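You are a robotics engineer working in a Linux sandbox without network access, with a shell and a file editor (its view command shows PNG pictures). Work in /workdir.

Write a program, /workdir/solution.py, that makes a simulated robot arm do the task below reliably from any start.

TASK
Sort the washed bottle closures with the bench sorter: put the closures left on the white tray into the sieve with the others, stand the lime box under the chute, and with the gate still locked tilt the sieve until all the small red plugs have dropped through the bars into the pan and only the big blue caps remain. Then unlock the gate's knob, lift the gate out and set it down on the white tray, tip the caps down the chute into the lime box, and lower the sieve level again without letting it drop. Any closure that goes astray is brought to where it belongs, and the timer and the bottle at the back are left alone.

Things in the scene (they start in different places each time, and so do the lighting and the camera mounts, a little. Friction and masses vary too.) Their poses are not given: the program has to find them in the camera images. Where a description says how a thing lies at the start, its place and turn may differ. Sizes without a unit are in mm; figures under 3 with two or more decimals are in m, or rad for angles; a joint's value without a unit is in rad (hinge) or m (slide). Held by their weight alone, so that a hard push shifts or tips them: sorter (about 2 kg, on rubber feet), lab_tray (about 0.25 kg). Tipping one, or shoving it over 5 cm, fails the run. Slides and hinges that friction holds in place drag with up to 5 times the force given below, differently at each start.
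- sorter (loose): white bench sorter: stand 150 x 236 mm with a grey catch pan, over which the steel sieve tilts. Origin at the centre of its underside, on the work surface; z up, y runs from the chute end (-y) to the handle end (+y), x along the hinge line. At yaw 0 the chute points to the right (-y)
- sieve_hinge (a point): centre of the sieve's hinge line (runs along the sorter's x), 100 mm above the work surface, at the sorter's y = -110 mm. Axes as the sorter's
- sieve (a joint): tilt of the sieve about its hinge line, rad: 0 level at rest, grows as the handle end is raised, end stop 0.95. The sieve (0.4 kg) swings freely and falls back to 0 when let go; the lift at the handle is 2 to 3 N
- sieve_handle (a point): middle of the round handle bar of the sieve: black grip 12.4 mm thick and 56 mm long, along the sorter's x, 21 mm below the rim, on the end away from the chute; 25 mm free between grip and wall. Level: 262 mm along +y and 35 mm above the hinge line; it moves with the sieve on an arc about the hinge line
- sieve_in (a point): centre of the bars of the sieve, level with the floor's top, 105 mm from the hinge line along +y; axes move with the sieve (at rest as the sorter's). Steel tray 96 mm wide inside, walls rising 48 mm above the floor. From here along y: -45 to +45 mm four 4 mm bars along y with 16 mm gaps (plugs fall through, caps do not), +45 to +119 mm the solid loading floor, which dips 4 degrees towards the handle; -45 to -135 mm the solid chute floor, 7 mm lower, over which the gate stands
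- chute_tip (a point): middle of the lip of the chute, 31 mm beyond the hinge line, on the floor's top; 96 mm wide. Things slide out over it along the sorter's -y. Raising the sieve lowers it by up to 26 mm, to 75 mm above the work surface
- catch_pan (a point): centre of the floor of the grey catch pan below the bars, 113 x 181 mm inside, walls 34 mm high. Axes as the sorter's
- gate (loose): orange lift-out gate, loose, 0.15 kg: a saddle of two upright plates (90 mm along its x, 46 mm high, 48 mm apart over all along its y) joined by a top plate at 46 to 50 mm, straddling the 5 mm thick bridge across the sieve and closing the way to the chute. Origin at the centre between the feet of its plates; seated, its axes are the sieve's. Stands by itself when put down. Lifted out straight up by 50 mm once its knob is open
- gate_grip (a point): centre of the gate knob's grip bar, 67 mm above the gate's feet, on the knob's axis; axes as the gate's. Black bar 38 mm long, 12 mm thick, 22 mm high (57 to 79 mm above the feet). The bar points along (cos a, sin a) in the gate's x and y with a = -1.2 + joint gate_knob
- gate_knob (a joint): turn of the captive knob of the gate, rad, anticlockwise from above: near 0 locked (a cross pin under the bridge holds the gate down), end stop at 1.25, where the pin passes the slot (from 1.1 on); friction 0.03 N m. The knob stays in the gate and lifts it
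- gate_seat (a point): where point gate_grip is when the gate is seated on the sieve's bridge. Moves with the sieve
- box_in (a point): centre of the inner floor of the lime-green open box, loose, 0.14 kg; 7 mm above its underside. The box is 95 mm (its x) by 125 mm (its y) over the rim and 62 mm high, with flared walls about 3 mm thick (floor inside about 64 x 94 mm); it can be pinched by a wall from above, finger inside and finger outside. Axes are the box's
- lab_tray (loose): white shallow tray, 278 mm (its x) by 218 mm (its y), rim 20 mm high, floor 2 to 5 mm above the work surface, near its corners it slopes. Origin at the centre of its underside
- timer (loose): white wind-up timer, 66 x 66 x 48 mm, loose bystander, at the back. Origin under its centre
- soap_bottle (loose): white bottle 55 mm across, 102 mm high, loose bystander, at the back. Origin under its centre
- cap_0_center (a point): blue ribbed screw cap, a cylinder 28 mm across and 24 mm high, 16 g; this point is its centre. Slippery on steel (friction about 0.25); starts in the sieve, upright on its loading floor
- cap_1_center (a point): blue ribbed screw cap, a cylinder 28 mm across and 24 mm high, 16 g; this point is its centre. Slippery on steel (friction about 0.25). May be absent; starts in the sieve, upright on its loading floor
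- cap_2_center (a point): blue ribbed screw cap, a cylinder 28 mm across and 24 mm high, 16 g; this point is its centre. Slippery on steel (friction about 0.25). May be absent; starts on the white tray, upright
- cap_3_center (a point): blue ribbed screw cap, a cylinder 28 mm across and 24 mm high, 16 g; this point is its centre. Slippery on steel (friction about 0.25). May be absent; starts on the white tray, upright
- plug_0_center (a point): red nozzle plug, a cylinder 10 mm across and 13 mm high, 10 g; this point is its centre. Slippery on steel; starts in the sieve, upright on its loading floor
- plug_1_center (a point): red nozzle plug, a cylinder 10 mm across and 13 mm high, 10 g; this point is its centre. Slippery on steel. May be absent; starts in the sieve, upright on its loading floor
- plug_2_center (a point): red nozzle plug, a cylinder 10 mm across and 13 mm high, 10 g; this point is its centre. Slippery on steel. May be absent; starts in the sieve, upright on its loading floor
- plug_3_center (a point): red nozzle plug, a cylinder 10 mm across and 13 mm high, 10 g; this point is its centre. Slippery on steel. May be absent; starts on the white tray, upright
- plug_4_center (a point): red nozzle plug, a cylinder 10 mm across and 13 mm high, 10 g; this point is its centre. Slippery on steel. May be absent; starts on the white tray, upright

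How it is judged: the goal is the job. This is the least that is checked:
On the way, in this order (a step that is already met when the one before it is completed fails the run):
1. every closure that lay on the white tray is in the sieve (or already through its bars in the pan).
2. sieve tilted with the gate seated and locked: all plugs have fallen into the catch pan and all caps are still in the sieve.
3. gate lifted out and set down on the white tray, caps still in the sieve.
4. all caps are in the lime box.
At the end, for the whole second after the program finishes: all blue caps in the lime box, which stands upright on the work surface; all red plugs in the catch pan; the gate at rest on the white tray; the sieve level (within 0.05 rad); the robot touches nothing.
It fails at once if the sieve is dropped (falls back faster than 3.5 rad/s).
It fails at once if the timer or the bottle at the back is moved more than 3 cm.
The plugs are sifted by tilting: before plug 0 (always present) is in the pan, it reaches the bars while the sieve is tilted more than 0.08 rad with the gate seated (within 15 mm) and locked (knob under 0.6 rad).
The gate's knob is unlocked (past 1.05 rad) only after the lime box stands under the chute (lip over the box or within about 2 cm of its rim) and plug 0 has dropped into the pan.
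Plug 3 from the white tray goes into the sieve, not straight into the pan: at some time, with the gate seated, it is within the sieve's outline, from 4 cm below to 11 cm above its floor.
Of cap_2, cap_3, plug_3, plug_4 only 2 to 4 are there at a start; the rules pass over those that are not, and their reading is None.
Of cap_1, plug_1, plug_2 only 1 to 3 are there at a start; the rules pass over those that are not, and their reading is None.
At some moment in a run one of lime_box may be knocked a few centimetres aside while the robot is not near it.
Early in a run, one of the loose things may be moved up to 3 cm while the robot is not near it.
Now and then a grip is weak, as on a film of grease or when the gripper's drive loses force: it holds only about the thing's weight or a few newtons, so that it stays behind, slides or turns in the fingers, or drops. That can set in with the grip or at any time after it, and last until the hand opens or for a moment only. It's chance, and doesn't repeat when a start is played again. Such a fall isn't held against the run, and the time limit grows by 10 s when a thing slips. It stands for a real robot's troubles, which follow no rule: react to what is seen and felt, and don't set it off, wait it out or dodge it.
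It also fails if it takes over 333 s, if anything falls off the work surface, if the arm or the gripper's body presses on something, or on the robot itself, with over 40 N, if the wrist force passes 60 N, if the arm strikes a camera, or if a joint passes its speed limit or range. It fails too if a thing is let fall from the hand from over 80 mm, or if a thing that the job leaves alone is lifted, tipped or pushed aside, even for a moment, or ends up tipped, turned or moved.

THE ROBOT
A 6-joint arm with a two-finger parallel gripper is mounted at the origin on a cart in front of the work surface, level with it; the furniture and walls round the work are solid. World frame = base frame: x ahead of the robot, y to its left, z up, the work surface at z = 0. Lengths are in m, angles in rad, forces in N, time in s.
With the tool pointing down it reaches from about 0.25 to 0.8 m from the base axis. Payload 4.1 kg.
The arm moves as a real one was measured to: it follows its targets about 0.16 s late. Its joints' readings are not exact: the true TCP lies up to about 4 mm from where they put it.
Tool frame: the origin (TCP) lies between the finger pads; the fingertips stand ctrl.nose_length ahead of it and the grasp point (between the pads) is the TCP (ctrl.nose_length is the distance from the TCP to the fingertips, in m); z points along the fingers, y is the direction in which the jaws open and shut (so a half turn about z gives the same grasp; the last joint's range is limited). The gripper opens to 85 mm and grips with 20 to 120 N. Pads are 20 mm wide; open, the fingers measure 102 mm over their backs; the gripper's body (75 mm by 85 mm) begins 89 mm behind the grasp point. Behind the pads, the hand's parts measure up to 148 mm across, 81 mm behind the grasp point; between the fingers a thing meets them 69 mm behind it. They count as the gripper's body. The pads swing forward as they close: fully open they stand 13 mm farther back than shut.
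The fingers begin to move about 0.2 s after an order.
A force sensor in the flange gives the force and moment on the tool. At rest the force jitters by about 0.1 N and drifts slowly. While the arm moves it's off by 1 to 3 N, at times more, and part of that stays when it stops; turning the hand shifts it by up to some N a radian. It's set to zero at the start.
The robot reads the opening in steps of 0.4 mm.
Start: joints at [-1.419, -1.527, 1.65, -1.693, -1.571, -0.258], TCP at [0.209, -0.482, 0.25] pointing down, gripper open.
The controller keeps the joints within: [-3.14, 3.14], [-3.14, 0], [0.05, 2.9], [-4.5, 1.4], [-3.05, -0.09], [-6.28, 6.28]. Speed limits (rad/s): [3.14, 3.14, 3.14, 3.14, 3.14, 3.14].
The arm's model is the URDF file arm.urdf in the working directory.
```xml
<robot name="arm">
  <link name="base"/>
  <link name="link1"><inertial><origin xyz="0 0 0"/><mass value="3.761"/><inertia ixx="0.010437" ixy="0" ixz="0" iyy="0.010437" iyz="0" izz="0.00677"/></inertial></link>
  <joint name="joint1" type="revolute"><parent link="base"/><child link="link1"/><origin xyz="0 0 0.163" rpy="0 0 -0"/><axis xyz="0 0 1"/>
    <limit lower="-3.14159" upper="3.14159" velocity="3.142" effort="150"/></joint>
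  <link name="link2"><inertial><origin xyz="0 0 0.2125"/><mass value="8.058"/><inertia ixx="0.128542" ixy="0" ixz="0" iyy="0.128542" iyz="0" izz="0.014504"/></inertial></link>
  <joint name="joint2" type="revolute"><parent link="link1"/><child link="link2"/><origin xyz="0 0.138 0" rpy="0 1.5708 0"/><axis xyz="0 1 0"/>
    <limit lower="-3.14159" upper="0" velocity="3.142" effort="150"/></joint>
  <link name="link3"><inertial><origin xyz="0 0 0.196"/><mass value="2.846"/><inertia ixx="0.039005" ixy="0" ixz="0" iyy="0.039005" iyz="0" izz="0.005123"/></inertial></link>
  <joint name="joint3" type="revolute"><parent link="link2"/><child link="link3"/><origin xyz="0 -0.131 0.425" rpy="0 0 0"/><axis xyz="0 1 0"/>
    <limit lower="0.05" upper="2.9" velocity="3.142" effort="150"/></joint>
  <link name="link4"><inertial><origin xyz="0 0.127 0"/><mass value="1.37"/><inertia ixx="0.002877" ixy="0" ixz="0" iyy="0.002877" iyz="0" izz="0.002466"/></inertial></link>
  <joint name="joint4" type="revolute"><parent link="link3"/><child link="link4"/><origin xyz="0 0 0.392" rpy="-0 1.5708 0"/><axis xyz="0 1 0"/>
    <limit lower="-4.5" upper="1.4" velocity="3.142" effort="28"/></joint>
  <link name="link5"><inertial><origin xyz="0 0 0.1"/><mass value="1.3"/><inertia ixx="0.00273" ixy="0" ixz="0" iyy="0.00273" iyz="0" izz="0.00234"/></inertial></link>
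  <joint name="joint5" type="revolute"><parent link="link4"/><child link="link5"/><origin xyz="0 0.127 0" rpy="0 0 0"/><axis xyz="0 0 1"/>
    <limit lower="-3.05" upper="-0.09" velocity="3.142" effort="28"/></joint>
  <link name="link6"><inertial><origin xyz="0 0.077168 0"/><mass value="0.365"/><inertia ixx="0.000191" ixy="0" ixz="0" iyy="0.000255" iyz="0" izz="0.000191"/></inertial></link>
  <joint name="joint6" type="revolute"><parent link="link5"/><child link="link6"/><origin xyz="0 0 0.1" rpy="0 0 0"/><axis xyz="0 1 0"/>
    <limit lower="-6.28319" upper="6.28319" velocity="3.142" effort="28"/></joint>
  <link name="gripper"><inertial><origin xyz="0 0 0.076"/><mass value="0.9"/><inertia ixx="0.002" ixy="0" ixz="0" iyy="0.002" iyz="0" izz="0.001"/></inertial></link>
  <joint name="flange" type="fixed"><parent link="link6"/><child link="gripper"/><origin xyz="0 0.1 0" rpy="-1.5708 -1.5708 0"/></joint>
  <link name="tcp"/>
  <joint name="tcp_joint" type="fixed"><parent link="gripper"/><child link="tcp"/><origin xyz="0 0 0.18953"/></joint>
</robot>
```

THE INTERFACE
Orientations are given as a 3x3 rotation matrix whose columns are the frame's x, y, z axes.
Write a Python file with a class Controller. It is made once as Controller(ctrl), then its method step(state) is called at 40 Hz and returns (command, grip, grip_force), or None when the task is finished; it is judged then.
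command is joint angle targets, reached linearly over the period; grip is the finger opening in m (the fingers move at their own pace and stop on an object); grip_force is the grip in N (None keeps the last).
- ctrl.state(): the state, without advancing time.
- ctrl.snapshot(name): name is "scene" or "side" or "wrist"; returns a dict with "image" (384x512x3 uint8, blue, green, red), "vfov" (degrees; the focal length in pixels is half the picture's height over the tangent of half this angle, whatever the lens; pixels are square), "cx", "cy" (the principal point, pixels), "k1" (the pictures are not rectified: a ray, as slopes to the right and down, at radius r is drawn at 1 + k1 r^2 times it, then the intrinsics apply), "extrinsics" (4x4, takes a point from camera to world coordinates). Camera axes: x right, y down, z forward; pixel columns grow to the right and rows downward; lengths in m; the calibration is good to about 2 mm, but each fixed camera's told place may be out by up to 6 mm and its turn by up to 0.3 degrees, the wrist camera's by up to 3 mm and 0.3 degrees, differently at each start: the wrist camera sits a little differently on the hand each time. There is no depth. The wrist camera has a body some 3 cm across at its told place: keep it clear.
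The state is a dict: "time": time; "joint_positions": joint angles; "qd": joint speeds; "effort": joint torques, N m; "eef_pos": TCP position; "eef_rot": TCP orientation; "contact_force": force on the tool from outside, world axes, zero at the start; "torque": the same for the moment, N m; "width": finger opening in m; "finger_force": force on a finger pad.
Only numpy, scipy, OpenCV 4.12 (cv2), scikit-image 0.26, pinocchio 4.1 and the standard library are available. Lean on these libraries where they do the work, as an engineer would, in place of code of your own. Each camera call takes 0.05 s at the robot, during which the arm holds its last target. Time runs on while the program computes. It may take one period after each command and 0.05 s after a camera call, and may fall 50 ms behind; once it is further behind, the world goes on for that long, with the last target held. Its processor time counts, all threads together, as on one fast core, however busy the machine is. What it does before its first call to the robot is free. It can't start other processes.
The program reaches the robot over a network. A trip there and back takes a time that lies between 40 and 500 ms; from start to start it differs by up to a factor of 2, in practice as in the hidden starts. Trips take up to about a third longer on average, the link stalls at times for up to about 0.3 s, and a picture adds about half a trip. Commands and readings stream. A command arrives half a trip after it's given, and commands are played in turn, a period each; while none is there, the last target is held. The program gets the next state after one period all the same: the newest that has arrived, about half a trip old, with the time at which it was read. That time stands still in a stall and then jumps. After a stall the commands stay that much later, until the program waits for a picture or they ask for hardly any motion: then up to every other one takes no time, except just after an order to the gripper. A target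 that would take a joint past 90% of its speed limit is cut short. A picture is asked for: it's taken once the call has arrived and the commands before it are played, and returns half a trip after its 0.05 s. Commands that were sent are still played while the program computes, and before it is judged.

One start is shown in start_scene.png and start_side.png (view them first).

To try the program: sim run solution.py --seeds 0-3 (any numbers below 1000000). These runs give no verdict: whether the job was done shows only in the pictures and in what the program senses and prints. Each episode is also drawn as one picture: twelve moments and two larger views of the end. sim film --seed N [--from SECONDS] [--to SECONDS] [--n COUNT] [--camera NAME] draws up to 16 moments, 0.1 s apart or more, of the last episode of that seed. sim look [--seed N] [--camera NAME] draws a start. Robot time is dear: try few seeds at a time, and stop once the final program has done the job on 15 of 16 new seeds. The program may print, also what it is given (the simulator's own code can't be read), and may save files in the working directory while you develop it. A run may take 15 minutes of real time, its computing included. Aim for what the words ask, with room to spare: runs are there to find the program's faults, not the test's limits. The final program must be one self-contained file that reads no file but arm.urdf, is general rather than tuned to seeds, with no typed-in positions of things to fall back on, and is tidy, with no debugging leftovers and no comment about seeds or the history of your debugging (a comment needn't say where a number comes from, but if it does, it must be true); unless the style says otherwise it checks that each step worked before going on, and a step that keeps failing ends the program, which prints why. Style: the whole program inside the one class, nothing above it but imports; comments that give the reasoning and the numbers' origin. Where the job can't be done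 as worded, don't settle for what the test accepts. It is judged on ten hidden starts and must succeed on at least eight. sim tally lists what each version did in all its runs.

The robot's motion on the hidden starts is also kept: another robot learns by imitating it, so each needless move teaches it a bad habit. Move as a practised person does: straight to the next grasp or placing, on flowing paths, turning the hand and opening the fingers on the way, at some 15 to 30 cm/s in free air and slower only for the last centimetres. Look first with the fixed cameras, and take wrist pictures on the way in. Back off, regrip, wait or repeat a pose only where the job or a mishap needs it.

```bash
cd /workdir; ls -la; sim --help; nproc; python -V
```

View /workdir/start_scene.png

View /workdir/start_side.png

```text
total 548
drwxr-xr-x  3 agent agent   4096 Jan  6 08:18 .
drwxr-xr-x 23 root  root    4096 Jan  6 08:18 ..
-rw-r--r--  1 agent agent   2854 Jan  1  1970 arm.urdf
drwxr-xr-x  2 agent agent   4096 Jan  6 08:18 pics
-rw-r--r--  1 agent agent 321604 Jan  1  1970 start_scene.png
-rw-r--r--  1 agent agent 218259 Jan  1  1970 start_side.png
usage: sim [-h] {run,look,film,tally} ...

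positional arguments:
  {run,look,film,tally}

options:
  -h, --help            show this help message and exit
4
Python 3.13.15
```

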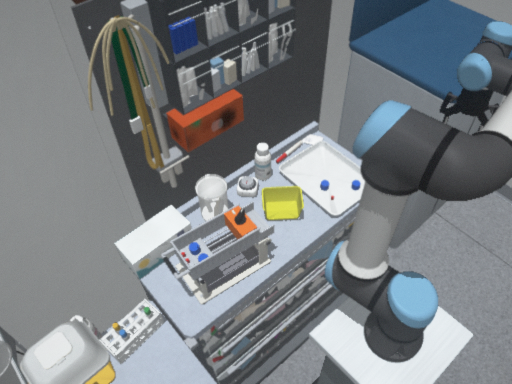

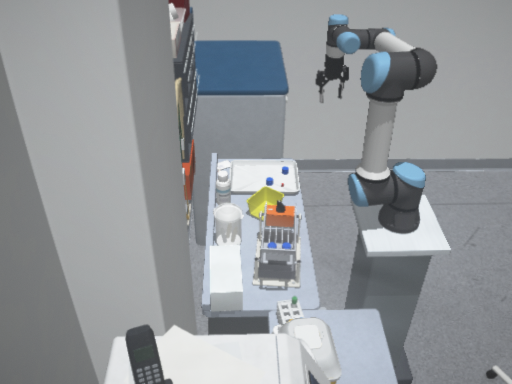

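```bash
cd /workdir; for c in run look film tally; do sim $c --help; done; ls pics; cat arm.urdf | head -5; python -c "import mujoco" ; pip list 2>/dev/null
```

```text
usage: sim run [-h] [--seeds SEEDS] [--film] program

positional arguments:
  program

options:
  -h, --help     show this help message and exit
  --seeds SEEDS
  --film
usage: sim look [-h] [--seed SEED] [--camera CAMERA]

options:
  -h, --help       show this help message and exit
  --seed SEED
  --camera CAMERA
usage: sim film [-h] [--seed SEED] [--from START] [--to STOP] [--n N]
                [--camera CAMERA]

options:
  -h, --help       show this help message and exit
  --seed SEED
  --from START
  --to STOP
  --n N
  --camera CAMERA
usage: sim tally [-h] [program]

positional arguments:
  program

options:
  -h, --help  show this help message and exit
<robot name="arm">
  <link name="base"/>
  <link name="link1"><inertial><origin xyz="0 0 0"/><mass value="3.761"/><inertia ixx="0.010437" ixy="0" ixz="0" iyy="0.010437" iyz="0" izz="0.00677"/></inertial></link>
  <joint name="joint1" type="revolute"><parent link="base"/><child link="link1"/><origin xyz="0 0 0.163" rpy="0 0 -0"/><axis xyz="0 0 1"/>
    <limit lower="-3.14159" upper="3.14159" velocity="3.142" effort="150"/></joint>
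```

```bash
cd /workdir; for s in 0 1 2 3; do sim look --seed $s; done; sim look --seed 0 --camera wrist; ls pics
```

```text
picture: /workdir/pics/look_1.png
picture: /workdir/pics/look_2.png
picture: /workdir/pics/look_3.png
picture: /workdir/pics/look_4.png
picture: /workdir/pics/look_5.png
look_1.png
look_2.png
look_3.png
look_4.png
look_5.png
```

View /workdir/pics/look_1.png

View /workdir/pics/look_2.png

View /workdir/pics/look_5.png

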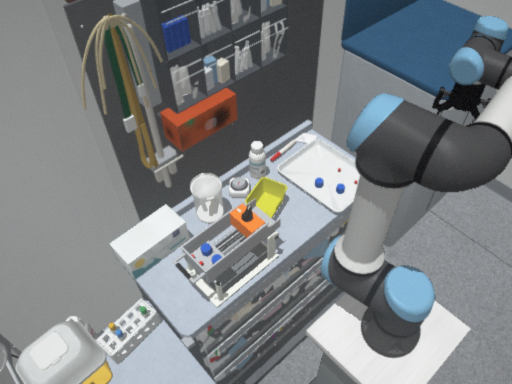

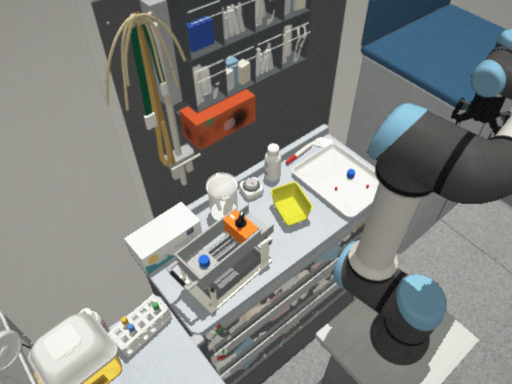

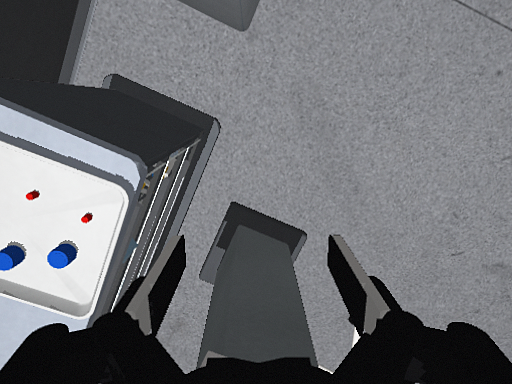

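```bash
mkdir -p /workdir/dev /workdir/data; cd /workdir; cat > dev/probe0.py <<'E'
import numpy as np, pickle, time, os
class Controller:
    def __init__(s, ctrl):
        s.c=ctrl
        print([a for a in dir(ctrl) if not a.startswith('_')], ctrl.nose_length)
    def step(s, st):
        d={'st':st}
        for n in ('scene','side','wrist'):
            d[n]=s.c.snapshot(n); print(n, s.c.state()['time'])
        k=len([f for f in os.listdir('data') if f.startswith('p0_')])
        pickle.dump(d,open(f'data/p0_{k}.pkl','wb'))
        np.set_printoptions(precision=4,suppress=True)
        if k==0:
          print(st)
        for n in ('scene','side','wrist'): print(n,{a:b for a,b in d[n].items() if a!='image'})
        T=np.eye(4);T[:3,:3]=st['eef_rot'];T[:3,3]=st['eef_pos']
        print(np.linalg.inv(T)@d['wrist']['extrinsics'])
        return None
E
time sim run dev/probe0.py --seeds 0-1; ls data pics
```

```text
seed 0: ran (2.21 s)
  peaks (forces smoothed over 0.04 s; joint_speed as a share of its limit): {'wrist_N': 0.02, 'joint_speed': 0.0}
  printed:
    ['PlanningError', 'nose_length', 'snapshot', 'state'] 0.019
    scene 0.2083
    side 0.5333
    wrist 0.8167
    scene {'vfov': 47.251045724831854, 'cx': 258.44266860806886, 'cy': 193.80582419288444, 'k1': -0.08609186255388791, 'extrinsics': array([[-0.6763, -0.5567,  0.4825, -0.1235],
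           [-0.7364,  0.527 , -0.4241,  0.5445],
           [-0.0182, -0.6421, -0.7664,  1.0968],
           [ 0.    ,  0.    ,  0.    ,  1.    ]])}
    side {'vfov': 40.92879477335352, 'cx': 258.27841680372927, 'cy': 189.41248979205963, 'k1': -0.09881445907929139, 'extrinsics': array([[-0.9979,  0.0473, -0.0449,  0.5837],
           [ 0.0645,  0.61  , -0.7898,  1.4105],
           [-0.01  , -0.791 , -0.6117,  1.212 ],
           [ 0.    ,  0.    ,  0.    ,  1.    ]])}
    wrist {'vfov': 62.257046296097, 'cx': 255.6911789972497, 'cy': 193.99155583736555, 'k1': 0.021788155215237352, 'extrinsics': array([[-0.9175, -0.3825, -0.1087,  0.2415],
           [-0.3977,  0.8824,  0.2516, -0.5574],
           [-0.0004,  0.2741, -0.9617,  0.4203],
           [ 0.    ,  0.    ,  0.    ,  1.    ]])}
    [[-0.0009 -0.9617 -0.274   0.0825]
     [ 1.     -0.0007 -0.0005  0.0006]
     [ 0.0003 -0.274   0.9617 -0.1702]
     [ 0.      0.      0.      1.    ]]
seed 1: ran (1.86 s)
  peaks (forces smoothed over 0.04 s; joint_speed as a share of its limit): {'wrist_N': 0.02, 'joint_speed': 0.0}
  printed:
    ['PlanningError', 'nose_length', 'snapshot', 'state'] 0.019
    scene 0.1333
    side 0.2917
    wrist 0.5167
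    {'time': 0.0, 'joint_positions': array([-1.4191, -1.5271,  1.6496, -1.6932, -1.5708, -0.2581]), 'qd': array([ 0.    ,  0.0004, -0.0002, -0.0002,  0.0014,  0.0008]), 'effort': array([  0.0127, -24.8936, -22.9727,  -2.5275,   0.0032,   0.0111]), 'eef_pos': array([ 0.2092, -0.4815,  0.2501]), 'eef_rot': array([[ 0.3984, -0.9172, -0.    ],
           [-0.9172, -0.3984,  0.0001],
           [-0.0001, -0.    , -1.    ]]), 'contact_force': array([0., 0., 0.]), 'torque': array([0.0047, 0.0031, 0.0018]), 'finger_force': 0.0, 'width': 0.08523800000000001}
    scene {'vfov': 47.251045724831854, 'cx': 258.44266860806886, 'cy': 193.80582419288444, 'k1': -0.08609186255388791, 'extrinsics': array([[-0.6382, -0.5856,  0.4999, -0.1073],
           [-0.7699,  0.4893, -0.4097,  0.5629],
           [-0.0047, -0.6463, -0.7631,  1.0995],
           [ 0.    ,  0.    ,  0.    ,  1.    ]])}
    side {'vfov': 40.92879477335352, 'cx': 258.27841680372927, 'cy': 189.41248979205963, 'k1': -0.09881445907929139, 'extrinsics': array([[-0.9971,  0.0518, -0.0554,  0.6012],
           [ 0.0755,  0.6169, -0.7834,  1.4155],
           [-0.0064, -0.7854, -0.619 ,  1.2352],
           [ 0.    ,  0.    ,  0.    ,  1.    ]])}
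    wrist {'vfov': 62.257046296097, 'cx': 255.6911789972497, 'cy': 193.99155583736555, 'k1': 0.021788155215237352, 'extrinsics': array([[-0.9175, -0.3825, -0.1087,  0.2415],
           [-0.3977,  0.8824,  0.2516, -0.5574],
           [-0.0004,  0.2741, -0.9617,  0.4203],
           [ 0.    ,  0.    ,  0.    ,  1.    ]])}
    [[-0.0008 -0.9617 -0.274   0.0825]
     [ 1.     -0.0007 -0.0005  0.0006]
     [ 0.0003 -0.274   0.9617 -0.1702]
     [ 0.      0.      0.      1.    ]]
2 run
data:
p0_0.pkl
p0_1.pkl

pics:
look_1.png
look_2.png
look_3.png
look_4.png
look_5.png

real	0m8.712s
user	0m0.039s
sys	0m0.007s
```

```bash
cd /workdir; cat > dev/lib.py <<'E'
import numpy as np, cv2, pickle
np.set_printoptions(precision=4,suppress=True,linewidth=160)
def proj(s,P):
    P=np.atleast_2d(P);E=s['extrinsics'];c=(P-E[:3,3])@E[:3,:3]
    f=192/np.tan(np.radians(s['vfov'])/2);r=c[:,:2]/c[:,2:]
    r=r*(1+s['k1']*(r**2).sum(1,keepdims=True))
    return r*f+[s['cx'],s['cy']]
def back(s,uv,z):
    uv=np.atleast_2d(uv).astype(float);f=192/np.tan(np.radians(s['vfov'])/2)
    d=(uv-[s['cx'],s['cy']])/f;r=d.copy()
    for _ in range(8): r=d/(1+s['k1']*(r**2).sum(1,keepdims=True))
    E=s['extrinsics'];v=np.c_[r,np.ones(len(r))]@E[:3,:3].T
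    return E[:3,3]+v*((z-E[2,3])/v[:,2:])
def ortho(s,z,x0=.25,x1=.85,y0=-.55,y1=.55,res=.001):
    xs=np.arange(x1,x0,-res);ys=np.arange(y1,y0,-res)
    X,Y=np.meshgrid(xs,ys,indexing='ij')
    uv=proj(s,np.c_[X.ravel(),Y.ravel(),np.full(X.size,z)]).reshape(*X.shape,2).astype(np.float32)
    return cv2.remap(s['image'],uv[...,0],uv[...,1],cv2.INTER_CUBIC)
E
cat > dev/t.py <<'E'
from lib import *
d=pickle.load(open('data/p0_0.pkl','rb'))
a=cv2.resize(d['scene']['image'][110:330,110:390],None,fx=4,fy=4,interpolation=cv2.INTER_CUBIC)
cv2.imwrite('pics/a.png',a)
a=cv2.resize(d['side']['image'][140:320,180:340],None,fx=5,fy=5,interpolation=cv2.INTER_CUBIC)
cv2.imwrite('pics/b.png',a)
o=[ortho(d[n],0) for n in('scene','side')]
for im in o:
  for x in np.arange(.3,.85,.1): cv2.putText(im,'%.1f'%x,(0,int((.85-x)*1000)),0,.4,(0,0,255)); cv2.line(im,(20,int((.85-x)*1000)),(40,int((.85-x)*1000)),(0,0,255))
  for y in np.arange(-.5,.55,.1): cv2.putText(im,'|%.1f'%y,(int((.55-y)*1000),595),0,.4,(0,0,255))
cv2.imwrite('pics/c.png',np.vstack(o))
E
python dev/t.py
```

View /workdir/pics/a.png

View /workdir/pics/b.png

View /workdir/pics/c.png

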